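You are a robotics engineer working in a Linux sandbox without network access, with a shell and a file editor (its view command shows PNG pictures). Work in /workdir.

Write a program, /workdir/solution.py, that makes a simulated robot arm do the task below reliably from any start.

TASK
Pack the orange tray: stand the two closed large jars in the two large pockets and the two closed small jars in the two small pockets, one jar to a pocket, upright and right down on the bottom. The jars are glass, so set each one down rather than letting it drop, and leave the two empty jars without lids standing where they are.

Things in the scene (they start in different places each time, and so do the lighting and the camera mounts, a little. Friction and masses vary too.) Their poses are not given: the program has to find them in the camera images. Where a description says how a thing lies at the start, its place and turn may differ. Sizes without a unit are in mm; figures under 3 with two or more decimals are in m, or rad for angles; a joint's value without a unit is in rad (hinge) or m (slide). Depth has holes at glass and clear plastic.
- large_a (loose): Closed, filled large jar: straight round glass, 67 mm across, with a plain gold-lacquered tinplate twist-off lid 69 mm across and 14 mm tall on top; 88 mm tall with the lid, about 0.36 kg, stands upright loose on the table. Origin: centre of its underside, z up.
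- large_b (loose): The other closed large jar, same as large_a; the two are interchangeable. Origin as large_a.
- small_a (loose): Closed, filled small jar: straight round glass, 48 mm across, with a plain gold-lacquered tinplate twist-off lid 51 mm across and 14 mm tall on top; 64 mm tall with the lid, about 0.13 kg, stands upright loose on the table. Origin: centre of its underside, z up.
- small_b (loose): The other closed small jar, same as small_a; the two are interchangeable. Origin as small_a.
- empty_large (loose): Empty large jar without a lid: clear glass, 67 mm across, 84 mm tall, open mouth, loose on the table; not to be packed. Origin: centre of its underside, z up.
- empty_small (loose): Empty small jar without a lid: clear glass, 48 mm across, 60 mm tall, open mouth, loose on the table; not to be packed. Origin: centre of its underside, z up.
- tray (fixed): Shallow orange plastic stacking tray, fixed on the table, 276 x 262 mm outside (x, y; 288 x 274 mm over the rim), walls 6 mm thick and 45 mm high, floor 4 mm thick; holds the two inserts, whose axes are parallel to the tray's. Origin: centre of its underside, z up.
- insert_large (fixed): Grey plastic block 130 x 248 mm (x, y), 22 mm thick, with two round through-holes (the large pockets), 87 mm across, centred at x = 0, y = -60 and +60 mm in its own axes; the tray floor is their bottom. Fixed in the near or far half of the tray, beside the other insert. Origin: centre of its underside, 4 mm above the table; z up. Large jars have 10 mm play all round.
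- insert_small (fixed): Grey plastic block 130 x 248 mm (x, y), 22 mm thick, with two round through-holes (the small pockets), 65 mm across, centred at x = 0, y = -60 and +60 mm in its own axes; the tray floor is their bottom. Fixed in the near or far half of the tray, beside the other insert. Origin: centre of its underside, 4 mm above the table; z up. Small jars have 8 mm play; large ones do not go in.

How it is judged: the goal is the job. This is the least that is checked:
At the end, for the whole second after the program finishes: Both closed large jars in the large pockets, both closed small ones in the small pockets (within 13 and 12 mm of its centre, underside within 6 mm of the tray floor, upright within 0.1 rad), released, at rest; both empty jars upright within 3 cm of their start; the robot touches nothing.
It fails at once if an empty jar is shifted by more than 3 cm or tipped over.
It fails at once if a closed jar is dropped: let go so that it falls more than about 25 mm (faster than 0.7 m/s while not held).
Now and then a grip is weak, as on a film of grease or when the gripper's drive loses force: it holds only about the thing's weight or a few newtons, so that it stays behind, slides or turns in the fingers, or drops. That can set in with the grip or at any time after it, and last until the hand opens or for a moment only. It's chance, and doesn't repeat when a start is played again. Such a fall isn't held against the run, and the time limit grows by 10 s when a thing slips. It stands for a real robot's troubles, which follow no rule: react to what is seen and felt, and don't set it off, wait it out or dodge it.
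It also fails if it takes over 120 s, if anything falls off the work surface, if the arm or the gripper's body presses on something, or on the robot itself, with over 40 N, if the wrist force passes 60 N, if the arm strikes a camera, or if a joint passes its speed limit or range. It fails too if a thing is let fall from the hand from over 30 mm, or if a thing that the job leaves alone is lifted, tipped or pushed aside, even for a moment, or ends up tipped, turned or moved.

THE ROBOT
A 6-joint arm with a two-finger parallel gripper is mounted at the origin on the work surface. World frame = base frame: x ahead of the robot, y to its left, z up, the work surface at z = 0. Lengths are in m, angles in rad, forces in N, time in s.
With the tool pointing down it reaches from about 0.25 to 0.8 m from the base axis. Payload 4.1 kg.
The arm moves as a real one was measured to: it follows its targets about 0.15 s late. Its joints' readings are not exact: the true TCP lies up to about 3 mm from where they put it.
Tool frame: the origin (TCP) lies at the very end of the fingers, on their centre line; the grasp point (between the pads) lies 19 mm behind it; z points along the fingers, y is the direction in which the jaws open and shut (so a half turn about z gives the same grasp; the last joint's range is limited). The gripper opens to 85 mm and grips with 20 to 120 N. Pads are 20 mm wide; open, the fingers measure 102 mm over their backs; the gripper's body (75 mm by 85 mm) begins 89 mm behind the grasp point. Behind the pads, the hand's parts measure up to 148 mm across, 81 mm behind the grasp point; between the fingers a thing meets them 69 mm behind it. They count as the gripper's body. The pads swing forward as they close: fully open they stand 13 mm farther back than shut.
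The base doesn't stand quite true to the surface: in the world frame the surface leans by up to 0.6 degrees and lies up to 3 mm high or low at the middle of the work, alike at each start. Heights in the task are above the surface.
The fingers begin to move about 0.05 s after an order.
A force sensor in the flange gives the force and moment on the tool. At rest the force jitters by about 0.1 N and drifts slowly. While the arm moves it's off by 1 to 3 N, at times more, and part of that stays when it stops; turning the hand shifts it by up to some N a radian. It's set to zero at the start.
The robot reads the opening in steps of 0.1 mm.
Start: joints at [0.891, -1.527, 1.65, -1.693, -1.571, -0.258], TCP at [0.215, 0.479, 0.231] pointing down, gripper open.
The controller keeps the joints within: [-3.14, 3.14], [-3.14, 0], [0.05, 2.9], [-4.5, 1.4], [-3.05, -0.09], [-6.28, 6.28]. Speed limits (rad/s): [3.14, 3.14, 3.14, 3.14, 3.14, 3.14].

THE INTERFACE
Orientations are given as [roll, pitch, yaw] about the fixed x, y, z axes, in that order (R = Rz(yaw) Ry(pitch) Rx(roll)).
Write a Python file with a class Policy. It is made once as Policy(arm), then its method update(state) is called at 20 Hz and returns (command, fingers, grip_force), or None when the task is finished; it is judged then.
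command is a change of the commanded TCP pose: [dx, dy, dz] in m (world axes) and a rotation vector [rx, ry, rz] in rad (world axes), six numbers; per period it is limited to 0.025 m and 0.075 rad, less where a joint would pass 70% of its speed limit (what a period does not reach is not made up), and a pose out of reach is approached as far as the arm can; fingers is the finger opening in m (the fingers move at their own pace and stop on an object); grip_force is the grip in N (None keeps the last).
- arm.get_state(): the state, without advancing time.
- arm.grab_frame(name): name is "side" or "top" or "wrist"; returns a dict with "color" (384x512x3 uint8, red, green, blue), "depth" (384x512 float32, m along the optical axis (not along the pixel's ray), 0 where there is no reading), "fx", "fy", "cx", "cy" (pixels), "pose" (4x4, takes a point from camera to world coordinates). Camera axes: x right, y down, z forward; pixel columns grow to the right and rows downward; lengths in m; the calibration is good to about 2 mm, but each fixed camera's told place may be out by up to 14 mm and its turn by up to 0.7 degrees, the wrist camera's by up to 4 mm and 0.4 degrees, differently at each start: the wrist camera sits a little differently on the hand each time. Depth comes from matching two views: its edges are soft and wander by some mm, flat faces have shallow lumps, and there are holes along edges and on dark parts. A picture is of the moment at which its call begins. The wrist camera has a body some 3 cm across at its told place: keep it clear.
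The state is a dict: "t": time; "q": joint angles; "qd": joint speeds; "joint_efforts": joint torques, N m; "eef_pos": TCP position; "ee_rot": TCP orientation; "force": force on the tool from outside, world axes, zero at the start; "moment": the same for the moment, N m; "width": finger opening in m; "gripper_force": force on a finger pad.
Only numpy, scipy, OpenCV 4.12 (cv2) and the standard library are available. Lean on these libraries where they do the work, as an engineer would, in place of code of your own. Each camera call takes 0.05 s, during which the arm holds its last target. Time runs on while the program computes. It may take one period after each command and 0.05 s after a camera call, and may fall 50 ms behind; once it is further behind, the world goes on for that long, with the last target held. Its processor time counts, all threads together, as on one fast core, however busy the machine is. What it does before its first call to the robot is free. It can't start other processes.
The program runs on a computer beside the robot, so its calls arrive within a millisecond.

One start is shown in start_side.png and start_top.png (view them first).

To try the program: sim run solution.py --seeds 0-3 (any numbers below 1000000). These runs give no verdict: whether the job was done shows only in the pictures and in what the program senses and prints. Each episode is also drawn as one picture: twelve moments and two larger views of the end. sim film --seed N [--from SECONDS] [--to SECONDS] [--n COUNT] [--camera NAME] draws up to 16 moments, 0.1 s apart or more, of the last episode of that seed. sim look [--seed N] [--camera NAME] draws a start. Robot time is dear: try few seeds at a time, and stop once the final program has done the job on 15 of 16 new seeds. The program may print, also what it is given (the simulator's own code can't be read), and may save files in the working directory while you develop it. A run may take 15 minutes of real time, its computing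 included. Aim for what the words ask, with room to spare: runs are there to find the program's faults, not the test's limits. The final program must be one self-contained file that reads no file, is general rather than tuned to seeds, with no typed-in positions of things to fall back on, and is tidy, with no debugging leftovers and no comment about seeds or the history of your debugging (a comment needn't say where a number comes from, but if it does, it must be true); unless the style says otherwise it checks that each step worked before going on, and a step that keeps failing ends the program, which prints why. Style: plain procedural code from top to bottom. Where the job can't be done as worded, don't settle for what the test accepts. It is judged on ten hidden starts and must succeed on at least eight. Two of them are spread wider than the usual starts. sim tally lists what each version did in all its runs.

View /workdir/start_side.png

View /workdir/start_top.png

```bash
cd /workdir; ls -la; sim --help; sim run --help; sim look --help; sim film --help; nproc; python3 -c "import numpy, scipy, cv2; print(numpy.__version__, scipy.__version__, cv2.__version__)"; python3 -c "import matplotlib"
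```

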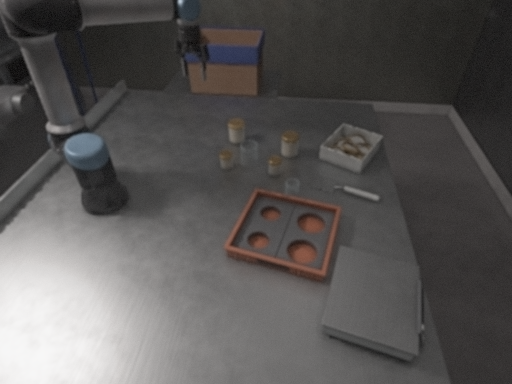

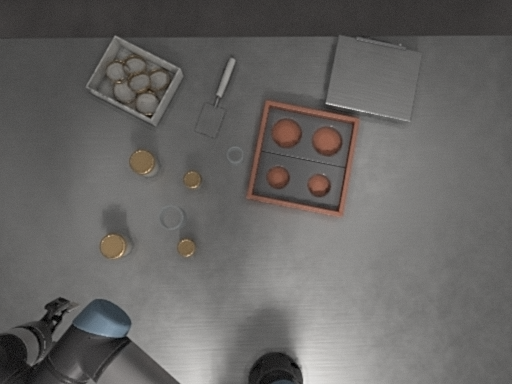

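```text
total 492
drwxr-xr-x  3 agent agent   4096 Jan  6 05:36 .
drwxr-xr-x 23 root  root    4096 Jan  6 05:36 ..
drwxr-xr-x  2 agent agent   4096 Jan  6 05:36 pics
-rw-r--r--  1 agent agent 238793 Jan  1  1970 start_side.png
-rw-r--r--  1 agent agent 249450 Jan  1  1970 start_top.png
usage: sim [-h] {run,look,film,tally} ...

positional arguments:
  {run,look,film,tally}

options:
  -h, --help            show this help message and exit
usage: sim run [-h] [--seeds SEEDS] [--film] program

positional arguments:
  program

options:
  -h, --help     show this help message and exit
  --seeds SEEDS
  --film
usage: sim look [-h] [--seed SEED] [--camera CAMERA]

options:
  -h, --help       show this help message and exit
  --seed SEED
  --camera CAMERA
usage: sim film [-h] [--seed SEED] [--from START] [--to STOP] [--n N]
                [--camera CAMERA]

options:
  -h, --help       show this help message and exit
  --seed SEED
  --from START
  --to STOP
  --n N
  --camera CAMERA
4
2.3.5 1.16.1 4.12.0
Traceback (most recent call last):
  File "<string>", line 1, in <module>
    import matplotlib
ModuleNotFoundError: No module named 'matplotlib'
```

```bash
cd /workdir; for s in 1 2 3 4 5 6; do sim look --seed $s --camera top; done; sim look --seed 1 --camera wrist; sim look --seed 1 --camera side; ls pics; sim tally
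```

```text
picture: /workdir/pics/look_1.png
picture: /workdir/pics/look_2.png
picture: /workdir/pics/look_3.png
picture: /workdir/pics/look_4.png
picture: /workdir/pics/look_5.png
picture: /workdir/pics/look_6.png
picture: /workdir/pics/look_7.png
picture: /workdir/pics/look_8.png
look_1.png
look_2.png
look_3.png
look_4.png
look_5.png
look_6.png
look_7.png
look_8.png
no runs yet
```

```bash
cd /workdir; python3 -c "
import cv2,numpy as np
im=[cv2.imread(f'pics/look_{i}.png') for i in range(1,9)]
print([i.shape for i in im])
im.append(im[0]*0)
cv2.imwrite('m.png',np.vstack([np.hstack(im[i:i+3]) for i in (0,3,6)]))"
```

View /workdir/m.png

```text
[(384, 512, 3), (384, 512, 3), (384, 512, 3), (384, 512, 3), (384, 512, 3), (384, 512, 3), (384, 512, 3), (384, 512, 3)]
```

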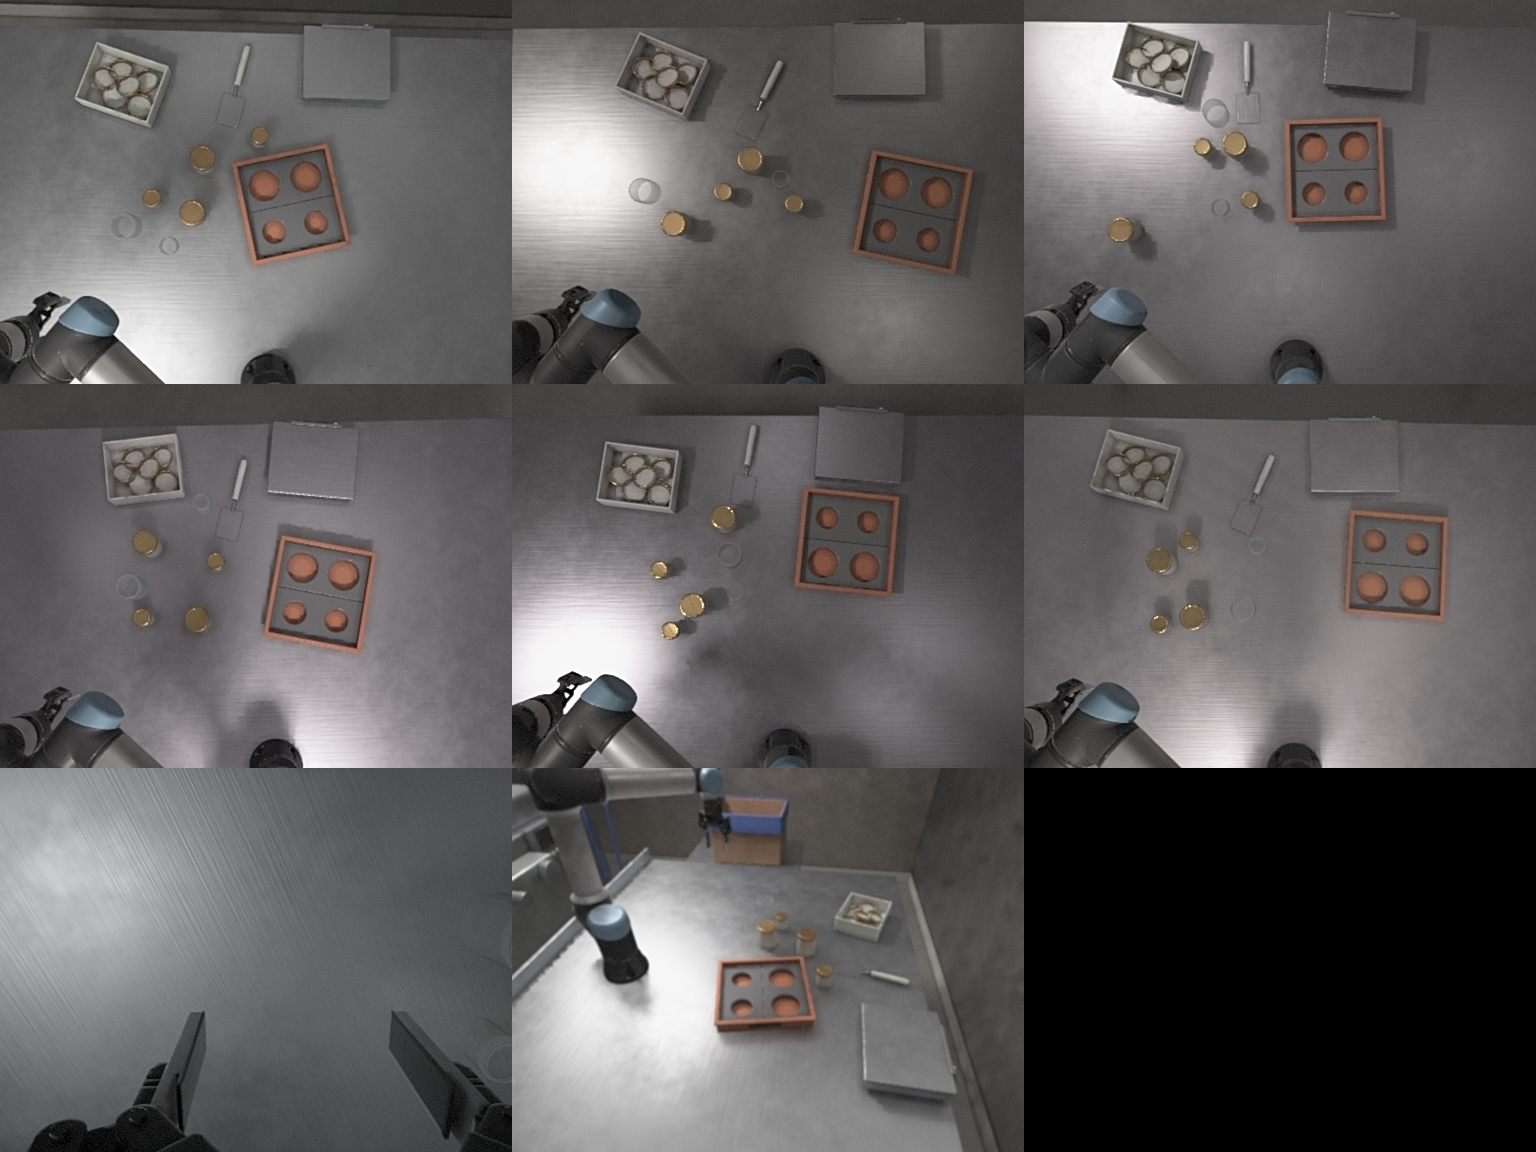

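```bash
cd /workdir; mkdir -p data; cat > probe0.py <<'E'
import numpy as np, pickle, time, glob
from scipy.spatial.transform import Rotation as Rot
class Policy:
    def __init__(s, arm): s.arm=arm
    def update(s, st):
        fr={n:s.arm.grab_frame(n) for n in ('top','side','wrist')}
        fr['top2']=s.arm.grab_frame('top'); fr['top3']=s.arm.grab_frame('top'); fr['side2']=s.arm.grab_frame('side')
        k=len(glob.glob('/workdir/data/start_*'))
        pickle.dump((st,fr),open(f'/workdir/data/start_{k}.pkl','wb'))
        np.set_printoptions(precision=4,suppress=True)
        if k==0:
          print(st)
          for n,f in fr.items(): print(n,f['fx'],f['fy'],f['cx'],f['cy'],f['pose'])
        return None
E
sim run probe0.py --seeds 1-3; ls data
```

```text
seed 1: ran (1.6 s)
  peaks (forces smoothed over 0.04 s; joint_speed as a share of its limit): {'wrist_N': 0.02, 'joint_speed': 0.0}
  printed:
    {'t': 0.0, 'q': array([ 0.8909, -1.5271,  1.6496, -1.6932, -1.5708, -0.2581]), 'qd': array([-0.0007,  0.0001, -0.002 ,  0.0008,  0.0002,  0.0012]), 'joint_efforts': array([ -0.1433, -24.8204, -22.9341,  -2.5565,   0.0353,   0.0399]), 'eef_pos': array([0.2149, 0.479 , 0.2312]), 'ee_rot': array([-3.1416,  0.0001,  1.149 ]), 'force': array([0., 0., 0.]), 'moment': array([0.007 , 0.0046, 0.0026]), 'gripper_force': 0.0, 'width': 0.085412}
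    top 412.870287257659 412.870287257659 253.8499049539208 194.2106733926678 [[ 0.0147 -0.9964  0.0832  0.4091]
     [-0.9997 -0.0162 -0.0167  0.0796]
     [ 0.0179 -0.083  -0.9964  1.1689]
     [ 0.      0.      0.      1.    ]]
    side 344.64094817450865 344.64094817450865 257.9756735239997 192.08155957041183 [[ 0.9878  0.0905 -0.1271  0.6412]
     [ 0.1553 -0.6482  0.7454 -0.7997]
     [-0.0149 -0.756  -0.6544  0.8   ]
     [ 0.      0.      0.      1.    ]]
    wrist 407.5306354576208 407.5306354576208 258.98225282863325 192.7089359713607 [[ 0.9129 -0.3937 -0.108   0.2281]
     [-0.4082 -0.8797 -0.2439  0.5622]
     [ 0.001   0.2667 -0.9638  0.4195]
     [ 0.      0.      0.      1.    ]]
    top2 412.870287257659 412.870287257659 253.8499049539208 194.2106733926678 [[ 0.0147 -0.9964  0.0832  0.4091]
     [-0.9997 -0.0162 -0.0167  0.0796]
     [ 0.0179 -0.083  -0.9964  1.1689]
     [ 0.      0.      0.      1.    ]]
    top3 412.870287257659 412.870287257659 253.8499049539208 194.2106733926678 [[ 0.0147 -0.9964  0.0832  0.4091]
     [-0.9997 -0.0162 -0.0167  0.0796]
     [ 0.0179 -0.083  -0.9964  1.1689]
     [ 0.      0.      0.      1.    ]]
    side2 344.64094817450865 344.64094817450865 257.9756735239997 192.08155957041183 [[ 0.9878  0.0905 -0.1271  0.6412]
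     [ 0.1553 -0.6482  0.7454 -0.7997]
     [-0.0149 -0.756  -0.6544  0.8   ]
     [ 0.      0.      0.      1.    ]]
seed 2: ran (1.6 s)
  peaks (forces smoothed over 0.04 s; joint_speed as a share of its limit): {'wrist_N': 0.02, 'joint_speed': 0.0}
seed 3: ran (1.6 s)
  peaks (forces smoothed over 0.04 s; joint_speed as a share of its limit): {'wrist_N': 0.02, 'joint_speed': 0.0}
3 run
start_0.pkl
start_1.pkl
start_2.pkl
```

```bash
cd /workdir; cat > viz.py <<'E'
import numpy as np, cv2, pickle
def cloud(f):
    v,u=np.mgrid[:384,:512]; d=f['depth']
    p=np.dstack([(u-f['cx'])/f['fx']*d,(v-f['cy'])/f['fy']*d,d])
    return p@f['pose'][:3,:3].T+f['pose'][:3,3]
def hm(f):
    z=cloud(f)[...,2]
    im=cv2.applyColorMap(np.clip((z+0.02)/0.13*255,0,255).astype(np.uint8),cv2.COLORMAP_TURBO)
    im[f['depth']==0]=0
    return im
E
python3 -c "
from viz import *
from scipy.spatial.transform import Rotation as Rot
rows=[]
for k in range(3):
    st,fr=pickle.load(open(f'data/start_{k}.pkl','rb'))
    rows.append(np.hstack([fr['top']['color'][...,::-1],hm(fr['top']),hm(fr['top2']),hm(fr['side'])]))
    R=Rot.from_euler('xyz',st['ee_rot']).as_matrix(); P=fr['wrist']['pose']
    print(R.T@(P[:3,3]-st['eef_pos']),(R.T@P[:3,:3]).round(3))
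cv2.imwrite('m.png',np.vstack(rows))"
```

View /workdir/m.png

```text
[ 0.08133608 -0.02210482 -0.18830474] [[ 0.001 -0.964 -0.267]
 [ 1.     0.001  0.001]
 [-0.001 -0.267  0.964]]
[ 0.0813291  -0.02210626 -0.18831329] [[ 0.001 -0.964 -0.267]
 [ 1.     0.001  0.001]
 [-0.001 -0.267  0.964]]
[ 0.08133178 -0.02210392 -0.1882966 ] [[ 0.001 -0.964 -0.267]
 [ 1.     0.001  0.001]
 [-0.001 -0.267  0.964]]
```

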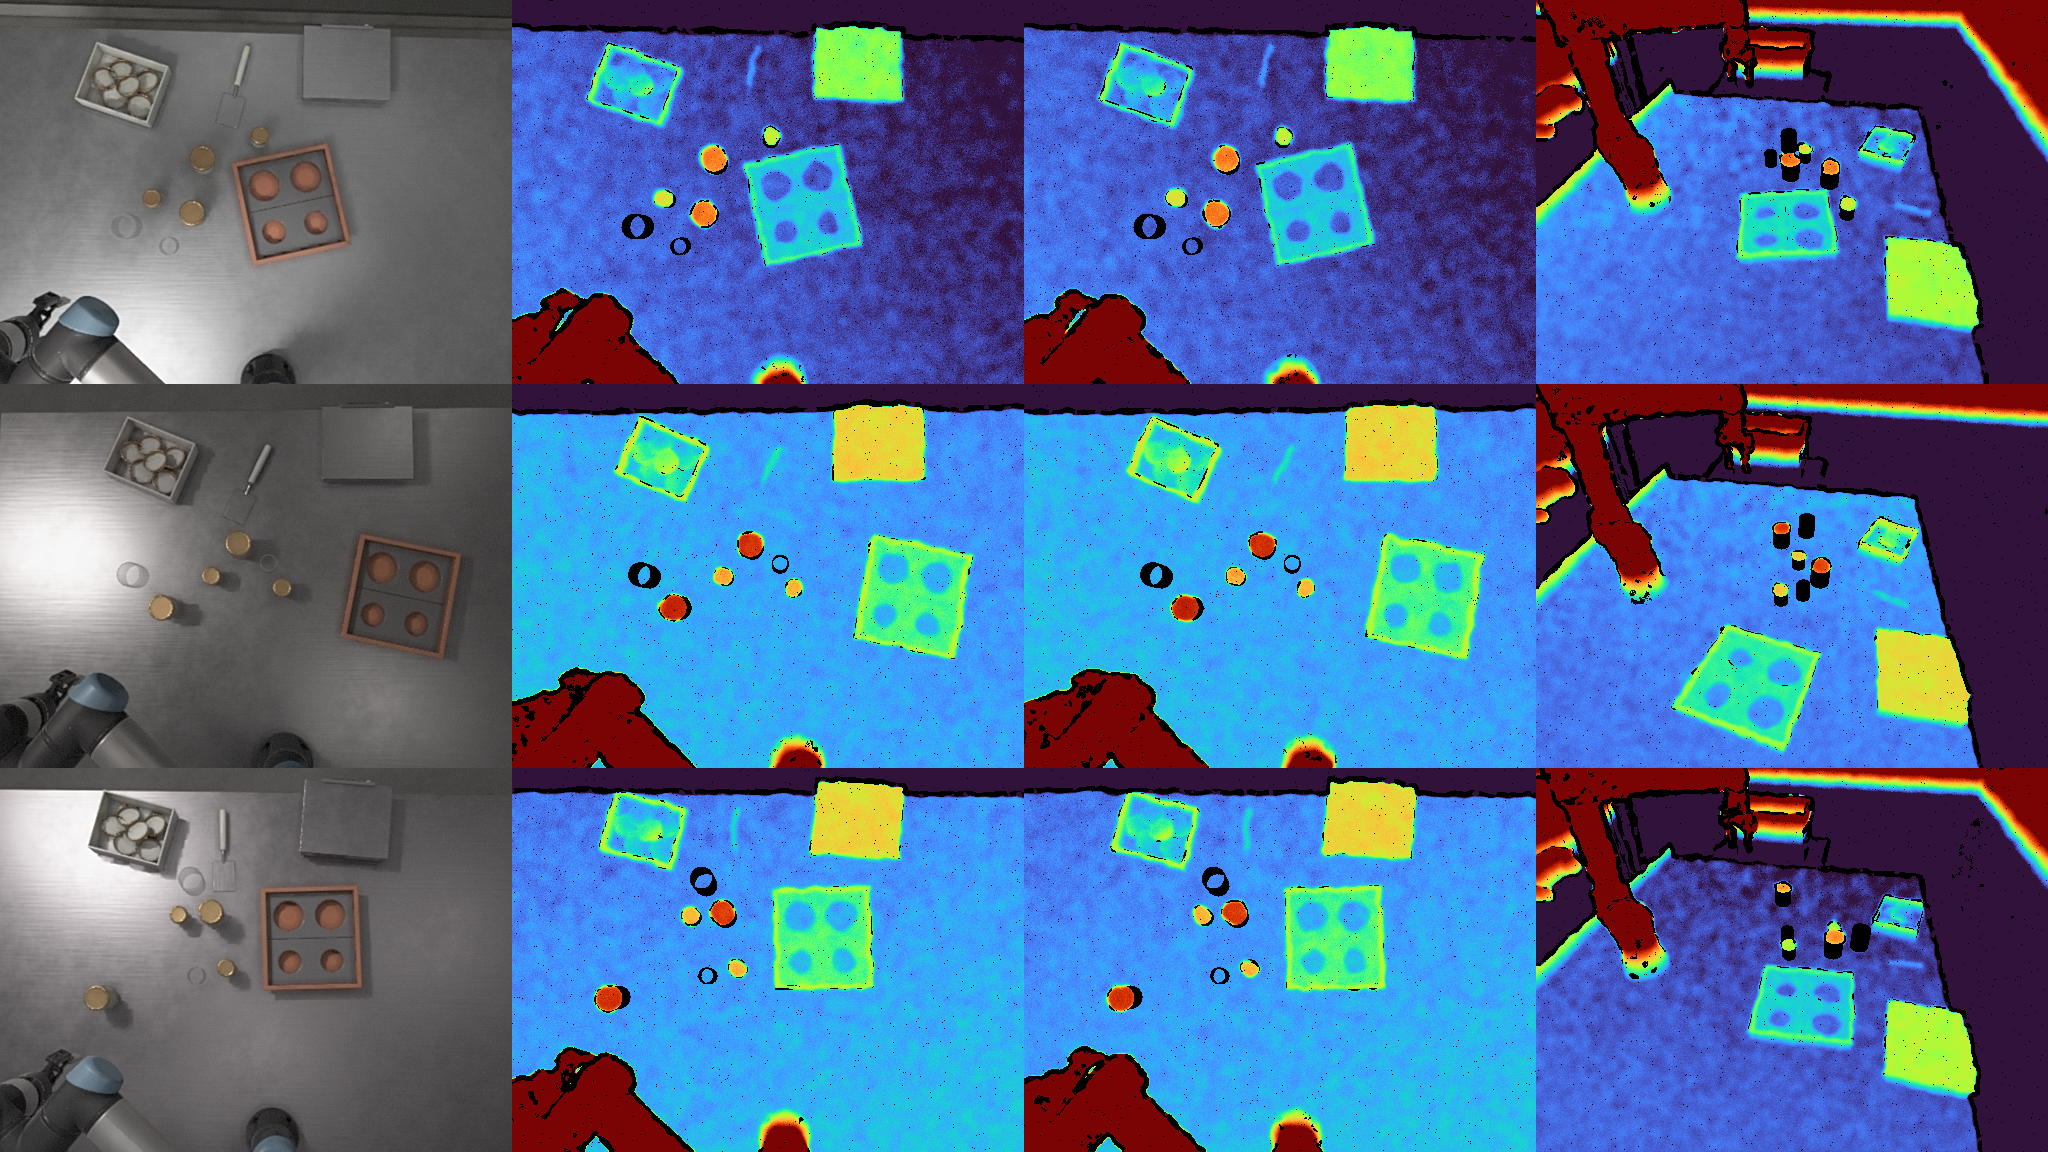

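```bash
cd /workdir; cat > probe1.py <<'E'
import numpy as np, pickle, glob, cv2
from scipy import ndimage as ndi
from scipy.spatial.transform import Rotation as Rot
def cloud(f):
    v,u=np.mgrid[:384,:512]; d=f['depth']
    p=np.dstack([(u-f['cx'])/f['fx']*d,(v-f['cy'])/f['fy']*d,d])
    return p@f['pose'][:3,:3].T+f['pose'][:3,3]
def down(y): return Rot.from_euler('xyz',[np.pi,0,y])
class Policy:
    def __init__(s, arm): s.arm=arm; s.g=s.run(); s.log=[]; s.w=0.085; s.fr={}
    def update(s, st):
        s.st=st; r=next(s.g,None); s.log.append((st,s.p.copy())); return r
    def move(s,p,R,v=0.3):
        p=np.array(p);dp=p-s.p; dr=(R*s.R.inv()).as_rotvec()
        n=int(max(np.linalg.norm(dp)/v*1.57,np.linalg.norm(dr)/1.2*1.57,.4)*20)+1
        for a in np.diff((1-np.cos(np.linspace(0,np.pi,n+1)))/2):
            s.p=s.p+a*dp; yield np.r_[a*dp,a*dr],s.w,50
        s.R=R
        yield from s.wait(10)
    def wait(s,n):
        for i in range(n): yield np.zeros(6),s.w,50
    def snap(s,k): s.fr[k]=(s.arm.get_state(),s.arm.grab_frame('wrist'))
    def run(s):
        s.p=s.st['eef_pos'].copy(); s.R=Rot.from_euler('xyz',s.st['ee_rot'])
        f=s.arm.grab_frame('top'); s.fr['top']=(s.st,f); P=cloud(f)
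        q=P[::4,::4].reshape(-1,3); q=q[abs(q[:,2])<.04]; A=np.c_[q[:,:2],np.ones(len(q))]; m=np.ones(len(q),bool)
        for t in (.02,.01,.006,.006): c=np.linalg.lstsq(A[m],q[m,2])[0]; m=abs(A@c-q[:,2])<t
        h=P[...,2]-P[...,:2]@c[:2]-c[2]
        H=cv2.cvtColor(f['color'],cv2.COLOR_RGB2HSV)
        gold=(H[...,0]>12)&(H[...,0]<30)&(H[...,1]>70)&(h>.052)&(h<.11)
        org=(H[...,0]<12)&(H[...,1]>90)&(h<.06)
        l,n=ndi.label(ndi.binary_opening(gold,iterations=2))
        jars=[np.r_[P[l==i].mean(0)[:2],h[l==i].mean()] for i in range(1,n+1) if (l==i).sum()>100]
        tr=P[org].mean(0); print(jars,tr)
        yield from s.move([tr[0],tr[1],.25],down(0)); s.snap('tray0')
        yield from s.move([tr[0],tr[1],.25],down(1.57)); s.snap('tray1')
        for i,j in enumerate(jars):
            yield from s.move([j[0],j[1],.14],down(0)); s.snap(f'jar{i}')
        yield from s.move([j[0],j[1],.14],down(1.57)); s.snap(f'jarb')
        yield from s.move([j[0],j[1],.14],down(0))
        f=s.arm.grab_frame('wrist'); P=cloud(f)
        m=(np.linalg.norm(P[...,:2]-j[:2],axis=2)<.06)&(abs(P[...,2]-j[2])<.012); c=P[m].mean(0); print(c)
        yield from s.move([c[0],c[1],.12],down(0))
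        yield from s.move([c[0],c[1],c[2]-.036],down(0),.15); s.snap('pre')
        s.w=0; yield from s.wait(20); s.snap('grip')
        yield from s.move(s.p+[0,0,.03],down(0),.1); s.snap('lift')
        yield from s.move(s.p-[0,0,.025],down(0),.1)
        f0=s.st['force'][2]
        for i in range(20):
            if s.st['force'][2]-f0>6: break
            s.p=s.p-[0,0,.0005]; yield np.r_[0,0,-.0005,0,0,0],0,50
        yield from s.wait(10)
        s.w=.085; yield from s.wait(12)
        yield from s.move(s.p+[0,0,.08],down(0))
        k=len(glob.glob('/workdir/data/w_*'))
        pickle.dump((s.log,s.fr),open(f'/workdir/data/w_{k}.pkl','wb'))
E
sim run probe1.py --seeds 3; python3 -c "
from viz import *
np.set_printoptions(precision=4,suppress=True,linewidth=200)
log,fr=pickle.load(open('data/w_0.pkl','rb'))
t=[np.hstack([f['color'][...,::-1],hm(f)]) for k,(s,f) in fr.items() if k!='top']
cv2.imwrite('m.png',np.vstack([np.hstack(t[i:i+2]) for i in range(0,10,2)]))
for s,p in log[55:95:2]+log[-135:]: print(round(s['t'],2),round(p[2],4),((s['eef_pos']-p)*1000).round(1),s['force'].round(1),round(s['width'],4),round(s['gripper_force'],1))
"
```

View /workdir/m.png

```text
seed 3: ran (29.0 s)
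  peaks (forces smoothed over 0.04 s; joint_speed as a share of its limit): {'wrist_N': 12.64, 'joint_speed': 0.48}
  printed:
    [array([0.62364253, 0.17206482, 0.08450264]), array([0.616185  , 0.26132099, 0.06088557]), array([0.46929725, 0.12924892, 0.06079422]), array([0.38454008, 0.47114264, 0.08671227])] [ 0.57551139 -0.11447779  0.02579378]
    [0.38710231 0.485392   0.09122474]
seed 3 drawn, picture: /workdir/pics/film_4_3.png
1 run
2.8 0.2476 [-21.9  36.9  -1. ] [ 0.3 -1.8 -0.9] 0.085 0.0
2.9 0.2481 [-20.1  33.8  -0.9] [-0.3 -1.  -1.3] 0.085 0.0
3.0 0.2486 [-18.2  30.5  -0.9] [-0.4 -1.3 -0.9] 0.085 0.0
3.1 0.249 [-16.1  27.   -0.8] [-1.2 -1.7 -0.5] 0.085 0.0
3.2 0.2493 [-13.9  23.2  -0.7] [ 0.2 -1.4 -0.4] 0.085 0.0
3.3 0.2496 [-11.6  19.4  -0.6] [ 0.6 -1.7 -0.5] 0.085 0.0
3.4 0.2498 [-9.2 15.3 -0.5] [-0.2 -1.8 -0.6] 0.085 0.0
3.5 0.2499 [-6.8 11.2 -0.4] [ 0.  -1.8 -0.4] 0.085 0.0
3.6 0.25 [-4.3  7.  -0.3] [-0.2 -1.3 -0.3] 0.085 0.0
3.7 0.25 [-1.9  3.  -0.1] [ 0.2 -1.5 -0.6] 0.085 0.0
3.8 0.25 [-0.6  0.9 -0.1] [ 0.4 -1.1 -0.4] 0.085 0.0
3.9 0.25 [-0.2  0.2 -0. ] [ 0.1 -1.1 -0.2] 0.085 0.0
4.0 0.25 [-0.  0. -0.] [ 0.1 -0.8 -0.3] 0.085 0.0
4.1 0.25 [-0.  0. -0.] [-0.2 -0.8 -0.3] 0.085 0.0
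4.2 0.25 [ 0. -0. -0.] [ 0.1 -1.1 -0.3] 0.085 0.0
4.35 0.25 [ 0. -0. -0.] [-0.3 -1.  -0.6] 0.085 0.0
4.45 0.25 [ 0. -0. -0.] [-0.2 -1.1 -0.1] 0.085 0.0
4.55 0.25 [ 0. -0. -0.] [-0.  -0.9 -0.2] 0.085 0.0
4.65 0.25 [ 0. -0. -0.] [-0.1 -0.7 -0.3] 0.085 0.0
4.75 0.25 [ 0. -0. -0.] [ 0.4 -1.  -0.5] 0.085 0.0
20.8 0.12 [ 0. -0.  0.] [ 0.2 -1.6  0.2] 0.085 0.0
20.85 0.1192 [-0.  -0.   0.8] [ 0.3 -1.9 -0. ] 0.085 0.0
20.9 0.1168 [ 0.  -0.   3.2] [ 0.4 -2.  -0.3] 0.085 0.0
20.95 0.1129 [0.  0.  6.9] [ 0.5 -1.8  0.4] 0.085 0.0
21.0 0.1078 [ 0.1  0.  11.4] [ 0.4 -1.4  0.6] 0.085 0.0
21.05 0.1017 [ 0.1  0.1 15.9] [ 0.1 -1.7  0.4] 0.085 0.0
21.1 0.0948 [ 0.1  0.1 19.9] [-0.1 -1.5  1. ] 0.085 0.0
21.15 0.0876 [ 0.2  0.1 23.2] [ 0.3 -1.5  0.9] 0.085 0.0
21.2 0.0804 [ 0.2  0.1 25.4] [ 1.3 -1.1  0.5] 0.085 0.0
21.25 0.0736 [ 0.2  0.1 26.2] [ 0.3 -1.3  0.2] 0.085 0.0
21.3 0.0674 [ 0.1  0.1 25.8] [ 0.4 -1.5  0. ] 0.085 0.0
21.35 0.0623 [ 0.1  0.1 24.2] [ 0.2 -1.2 -0.5] 0.085 0.0
21.4 0.0584 [ 0.1  0.1 21.3] [-0.1 -1.1  0.8] 0.085 0.0
21.45 0.056 [ 0.1  0.  17.4] [-0.1 -0.9  0. ] 0.085 0.0
21.5 0.0552 [ 0.  -0.  12.5] [ 0.6 -1.  -0.1] 0.085 0.0
21.55 0.0552 [-0. -0.  8.] [-0.5 -1.2 -0.6] 0.085 0.0
21.6 0.0552 [-0.1 -0.1  4.5] [-0.3 -1.3 -0.2] 0.085 0.0
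21.65 0.0552 [-0.1 -0.1  2.4] [ 0.3 -1.6 -0.6] 0.085 0.0
21.7 0.0552 [-0.1 -0.1  1.2] [ 0.6 -1.3  0.1] 0.085 0.0
21.75 0.0552 [-0.1 -0.1  0.6] [ 0.2 -1.3  0.3] 0.085 0.0
21.8 0.0552 [-0.  -0.   0.3] [ 0.5 -1.6  0.1] 0.085 0.0
21.85 0.0552 [-0.  -0.   0.1] [ 0.7 -1.4  0.4] 0.085 0.0
21.9 0.0552 [ 0.  -0.   0.1] [ 0.6 -1.3  0.1] 0.085 0.0
21.95 0.0552 [ 0. -0.  0.] [ 0.4 -1.4  0.4] 0.085 0.0
22.0 0.0552 [ 0. -0.  0.] [ 0.6 -1.4  0.2] 0.085 0.0
22.05 0.0552 [ 0. -0.  0.] [ 0.5 -1.4  0.2] 0.085 0.0
22.15 0.0552 [ 0. -0. -0.] [ 0.5 -1.5  0.3] 0.085 0.0
22.2 0.0552 [0. 0. 0.] [ 0.3 -1.2 -0. ] 0.079 0.0
22.25 0.0552 [ 0. -0. -0.] [ 1.2 -9.4  4. ] 0.0717 2.4
22.3 0.0552 [0.5 0.4 0.8] [2.2 1.  5. ] 0.066 57.0
22.35 0.0552 [0.5 0.5 0.9] [ 0.7 -0.2  9. ] 0.066 57.7
22.4 0.0552 [0.5 0.5 0.9] [ 0.6 -0.3  8.8] 0.066 57.7
22.45 0.0552 [0.5 0.5 0.9] [ 0.6 -0.3  9.1] 0.066 57.7
22.5 0.0552 [0.5 0.5 0.9] [ 1.1 -0.2  8.8] 0.066 57.7
22.55 0.0552 [0.5 0.5 0.9] [ 1.1 -0.4  8.8] 0.066 57.7
22.6 0.0552 [0.5 0.5 0.9] [ 0.8 -0.3  9. ] 0.066 57.7
22.65 0.0552 [0.5 0.5 0.9] [ 0.9 -0.5  9.2] 0.066 57.7
22.7 0.0552 [0.5 0.5 0.9] [ 0.7 -0.1  8.9] 0.066 57.7
22.75 0.0552 [0.5 0.5 0.9] [ 0.8 -0.1  8.9] 0.066 57.7
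22.8 0.0552 [0.5 0.5 0.9] [ 1.1 -0.3  9. ] 0.066 57.7
22.85 0.0552 [0.5 0.5 0.9] [ 1.  -0.   9.1] 0.066 57.7
22.9 0.0552 [0.5 0.5 0.9] [ 0.8 -0.2  9. ] 0.066 57.7
22.95 0.0552 [0.5 0.5 0.9] [ 0.9 -0.2  9.1] 0.066 57.7
23.0 0.0552 [0.5 0.5 0.9] [ 0.7 -0.3  8.9] 0.066 57.7
23.05 0.0552 [0.5 0.5 0.9] [ 0.8 -0.4  8.8] 0.066 57.7
23.1 0.056 [0.5 0.5 0.2] [ 0.6 -0.1  9.1] 0.066 57.7
23.2 0.0581 [ 0.5  0.5 -1.9] [ 1.1 -0.2  8.4] 0.066 57.7
23.25 0.0614 [ 0.4  0.4 -5.2] [ 1.4 -0.   4.9] 0.066 57.3
23.3 0.0656 [ 0.2  0.1 -9.2] [ 1.3 -1.2 -3.9] 0.066 56.6
23.35 0.0702 [ -0.2  -0.2 -13. ] [ 0.6 -1.9 -4.5] 0.066 56.6
23.4 0.0749 [ -0.3  -0.3 -15.4] [ 0.7 -1.9 -4.8] 0.066 56.6
23.45 0.079 [ -0.3  -0.2 -16.4] [ 0.5 -0.9 -4.7] 0.066 56.6
23.5 0.0824 [ -0.2  -0.2 -15.9] [ 0.8 -1.9 -4.9] 0.066 56.6
23.55 0.0845 [ -0.2  -0.2 -13.8] [ 0.9 -1.4 -3.7] 0.066 56.6
23.6 0.0852 [ -0.1  -0.1 -10.4] [ 0.8 -1.7 -4. ] 0.066 56.6
23.65 0.0852 [-0.1 -0.1 -6.8] [ 0.8 -1.2 -3.3] 0.066 56.6
23.7 0.0852 [-0.1 -0.  -4.1] [ 0.  -1.4 -3.4] 0.066 56.6
23.75 0.0852 [-0.  -0.  -2.3] [ 0.3 -1.4 -3.6] 0.066 56.6
23.8 0.0852 [-0.1 -0.1 -1.3] [ 0.2 -1.2 -3.8] 0.066 56.6
23.85 0.0852 [-0.1 -0.1 -0.8] [ 0.  -1.4 -3.9] 0.066 56.6
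23.9 0.0852 [-0.1 -0.1 -0.6] [ 0.4 -1.4 -3.7] 0.066 56.6
23.95 0.0852 [-0.2 -0.1 -0.5] [-0.  -1.3 -3.7] 0.066 56.6
24.0 0.0852 [-0.2 -0.1 -0.4] [ 0.3 -1.4 -3.9] 0.066 56.6
24.05 0.0852 [-0.2 -0.1 -0.4] [ 0.3 -1.4 -3.8] 0.066 56.6
24.1 0.0852 [-0.2 -0.1 -0.4] [ 0.2 -1.6 -3.8] 0.066 56.6
24.15 0.0845 [-0.2 -0.2  0.4] [ 0.1 -1.4 -4. ] 0.066 56.6
24.25 0.0823 [-0.2 -0.2  2.6] [ 0.1 -1.5 -3.9] 0.066 56.6
24.3 0.079 [-0.2 -0.1  5.8] [-0.  -1.3 -3.6] 0.066 56.6
24.35 0.0749 [-0.1 -0.1  9.2] [ 0.5 -1.2 -3.4] 0.066 56.6
24.4 0.0706 [-0.1 -0.  12.2] [ 0.1 -1.5 -3.1] 0.066 56.6
24.45 0.0665 [-0.1 -0.1 13.8] [ 0.4 -2.2 -3. ] 0.066 56.6
24.5 0.0631 [-0.1 -0.1 14. ] [ 0.2 -1.3 -2.5] 0.066 56.6
24.55 0.061 [-0.1 -0.1 12.5] [ 0.3 -1.2 -3.2] 0.066 56.6
24.6 0.0602 [-0.1 -0.1  9.5] [ 0.6 -1.6 -2.8] 0.066 56.6
24.65 0.0602 [-0.2 -0.2  6. ] [ 1.  -1.5 -3.7] 0.066 56.6
24.7 0.0602 [-0.2 -0.2  3.4] [ 1.  -2.2 -3.6] 0.066 56.6
24.75 0.0602 [-0.2 -0.2  1.6] [ 0.4 -1.6 -3.8] 0.066 56.6
24.8 0.0602 [-0.3 -0.2  0.6] [ 0.3 -1.6 -3.8] 0.066 56.6
24.85 0.0602 [-0.2 -0.2  0.1] [ 0.3 -1.4 -3.6] 0.066 56.6
24.9 0.0602 [-0.2 -0.2 -0.1] [ 0.4 -1.3 -3.4] 0.066 56.6
24.95 0.0602 [-0.2 -0.2 -0.2] [ 0.4 -1.4 -3.3] 0.066 56.6
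25.0 0.0602 [-0.2 -0.2 -0.3] [ 0.2 -1.4 -3.4] 0.066 56.6
25.05 0.0602 [-0.2 -0.2 -0.3] [ 0.2 -1.2 -3.5] 0.066 56.6
25.1 0.0602 [-0.2 -0.2 -0.3] [ 0.3 -1.2 -3.2] 0.066 56.6
25.15 0.0597 [-0.2 -0.2  0.2] [ 0.5 -1.  -3.2] 0.066 56.6
25.2 0.0592 [-0.2 -0.2  0.7] [ 0.1 -1.2 -3.4] 0.066 56.6
25.25 0.0587 [-0.2 -0.2  1.1] [ 0.7 -1.  -3.4] 0.066 56.6
25.3 0.0582 [-0.2 -0.2  1.3] [ 0.3 -1.2 -3.3] 0.066 56.6
25.35 0.0577 [-0.2 -0.2  1.5] [ 0.4 -1.5 -3.4] 0.066 56.6
25.4 0.0572 [-0.2 -0.2  1.5] [ 0.2 -1.3 -3.3] 0.066 56.6
25.45 0.0567 [-0.2 -0.2  1.6] [ 0.3 -1.3 -3.1] 0.066 56.6
25.5 0.0562 [-0.2 -0.2  1.6] [ 0.1 -1.6 -3.5] 0.066 56.6
25.55 0.0557 [-0.2 -0.2  1.6] [ 0.4 -1.2 -3.2] 0.066 56.6
25.6 0.0552 [-0.2 -0.1  1.6] [ 0.2 -1.5 -3.5] 0.066 56.6
25.65 0.0552 [-0.2 -0.2  1.1] [-1.2 -2.9  3.6] 0.066 57.3
25.7 0.0552 [0. 0. 1.] [-0.7 -2.9  5.7] 0.066 57.3
25.75 0.0552 [0.2 0.2 0.9] [-1.  -2.6  8.6] 0.066 57.7
25.8 0.0552 [0.3 0.2 0.9] [-1.2 -2.8  9.9] 0.066 57.8
25.85 0.0552 [0.3 0.3 0.9] [-1.2 -3.  10.5] 0.066 57.8
25.9 0.0552 [0.4 0.3 0.9] [-1.3 -3.  10.7] 0.066 57.9
25.95 0.0552 [0.4 0.3 0.9] [-1.2 -2.6 10.6] 0.066 57.9
26.0 0.0552 [0.4 0.3 0.9] [-1.2 -2.8 10.8] 0.066 57.9
26.05 0.0552 [0.4 0.3 0.9] [-1.2 -3.  10.8] 0.066 57.9
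26.1 0.0552 [0.4 0.3 0.9] [-1.1 -2.8 10.6] 0.066 57.9
26.15 0.0552 [0.4 0.3 0.9] [-1.1 -2.7 10.8] 0.066 57.9
26.2 0.0552 [0.4 0.3 0.9] [-1.4 -2.9 11.1] 0.066 57.9
26.25 0.0552 [0.1 0.  0.3] [ 0.1 -1.6 -0.1] 0.0721 0.0
26.3 0.0552 [ 0.  -0.   0.1] [ 0.1 -1.4  0. ] 0.0794 0.0
26.35 0.0552 [ 0. -0.  0.] [ 0.1 -1.2 -0. ] 0.0846 0.0
26.4 0.0552 [ 0. -0.  0.] [ 0.2 -1.4  0.2] 0.085 0.0
26.45 0.0552 [0. 0. 0.] [ 0.3 -1.3 -0.1] 0.085 0.0
26.5 0.0552 [ 0. -0.  0.] [ 0.3 -1.3  0.1] 0.085 0.0
26.55 0.0552 [ 0. -0.  0.] [ 0.2 -1.6 -0.1] 0.085 0.0
26.6 0.0552 [0. 0. 0.] [ 0.2 -1.3  0.1] 0.085 0.0
26.65 0.0552 [ 0. -0. -0.] [-0.  -1.7 -0.2] 0.085 0.0
26.7 0.0552 [ 0. -0. -0.] [-0.  -1.2  0. ] 0.085 0.0
26.75 0.0576 [ 0.  -0.  -2.4] [ 0.4 -1.3  0.1] 0.085 0.0
26.8 0.0646 [ 0.  -0.  -9.3] [ 0.5 -1.5 -0.1] 0.085 0.0
26.85 0.0752 [ -0.1  -0.1 -19.6] [ 0.5 -1.3 -1. ] 0.085 0.0
26.9 0.0883 [ -0.2  -0.2 -30.7] [ 0.3 -1.6 -2.1] 0.085 0.0
26.95 0.1022 [ -0.2  -0.3 -40. ] [ 0.7 -1.3 -2.7] 0.085 0.0
27.0 0.1152 [ -0.2  -0.2 -45.5] [ 0.9 -2.1 -2.3] 0.085 0.0
27.05 0.1259 [ -0.1  -0.1 -46. ] [ 1.2 -2.  -1.5] 0.085 0.0
27.1 0.1328 [  0.1   0.1 -41.2] [ 1.  -1.4 -1.9] 0.085 0.0
27.15 0.1352 [  0.3   0.2 -31.5] [ 0.2 -1.6 -0.7] 0.085 0.0
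27.2 0.1352 [  0.4   0.4 -20.5] [-0.6 -1.6 -0.4] 0.085 0.0
27.25 0.1352 [  0.5   0.4 -11.9] [ 0.2 -0.4 -0.2] 0.085 0.0
27.3 0.1352 [ 0.5  0.4 -6.2] [-0.3 -1.  -0. ] 0.085 0.0
27.35 0.1352 [ 0.3  0.3 -3.1] [ 0.1 -1.2  0.2] 0.085 0.0
27.4 0.1352 [ 0.2  0.2 -1.6] [ 0.6 -1.2 -0.6] 0.085 0.0
27.45 0.1352 [ 0.1  0.1 -0.8] [ 0.1 -1.2 -1. ] 0.085 0.0
27.5 0.1352 [ 0.1  0.  -0.4] [ 0.2 -1.2 -1.3] 0.085 0.0
27.55 0.1352 [ 0.   0.  -0.2] [-0.  -1.2 -1.2] 0.085 0.0
27.6 0.1352 [ 0.   0.  -0.1] [ 0.3 -1.5 -1.2] 0.085 0.0
27.65 0.1352 [ 0.  0. -0.] [ 0.1 -1.7 -1.2] 0.085 0.0
```

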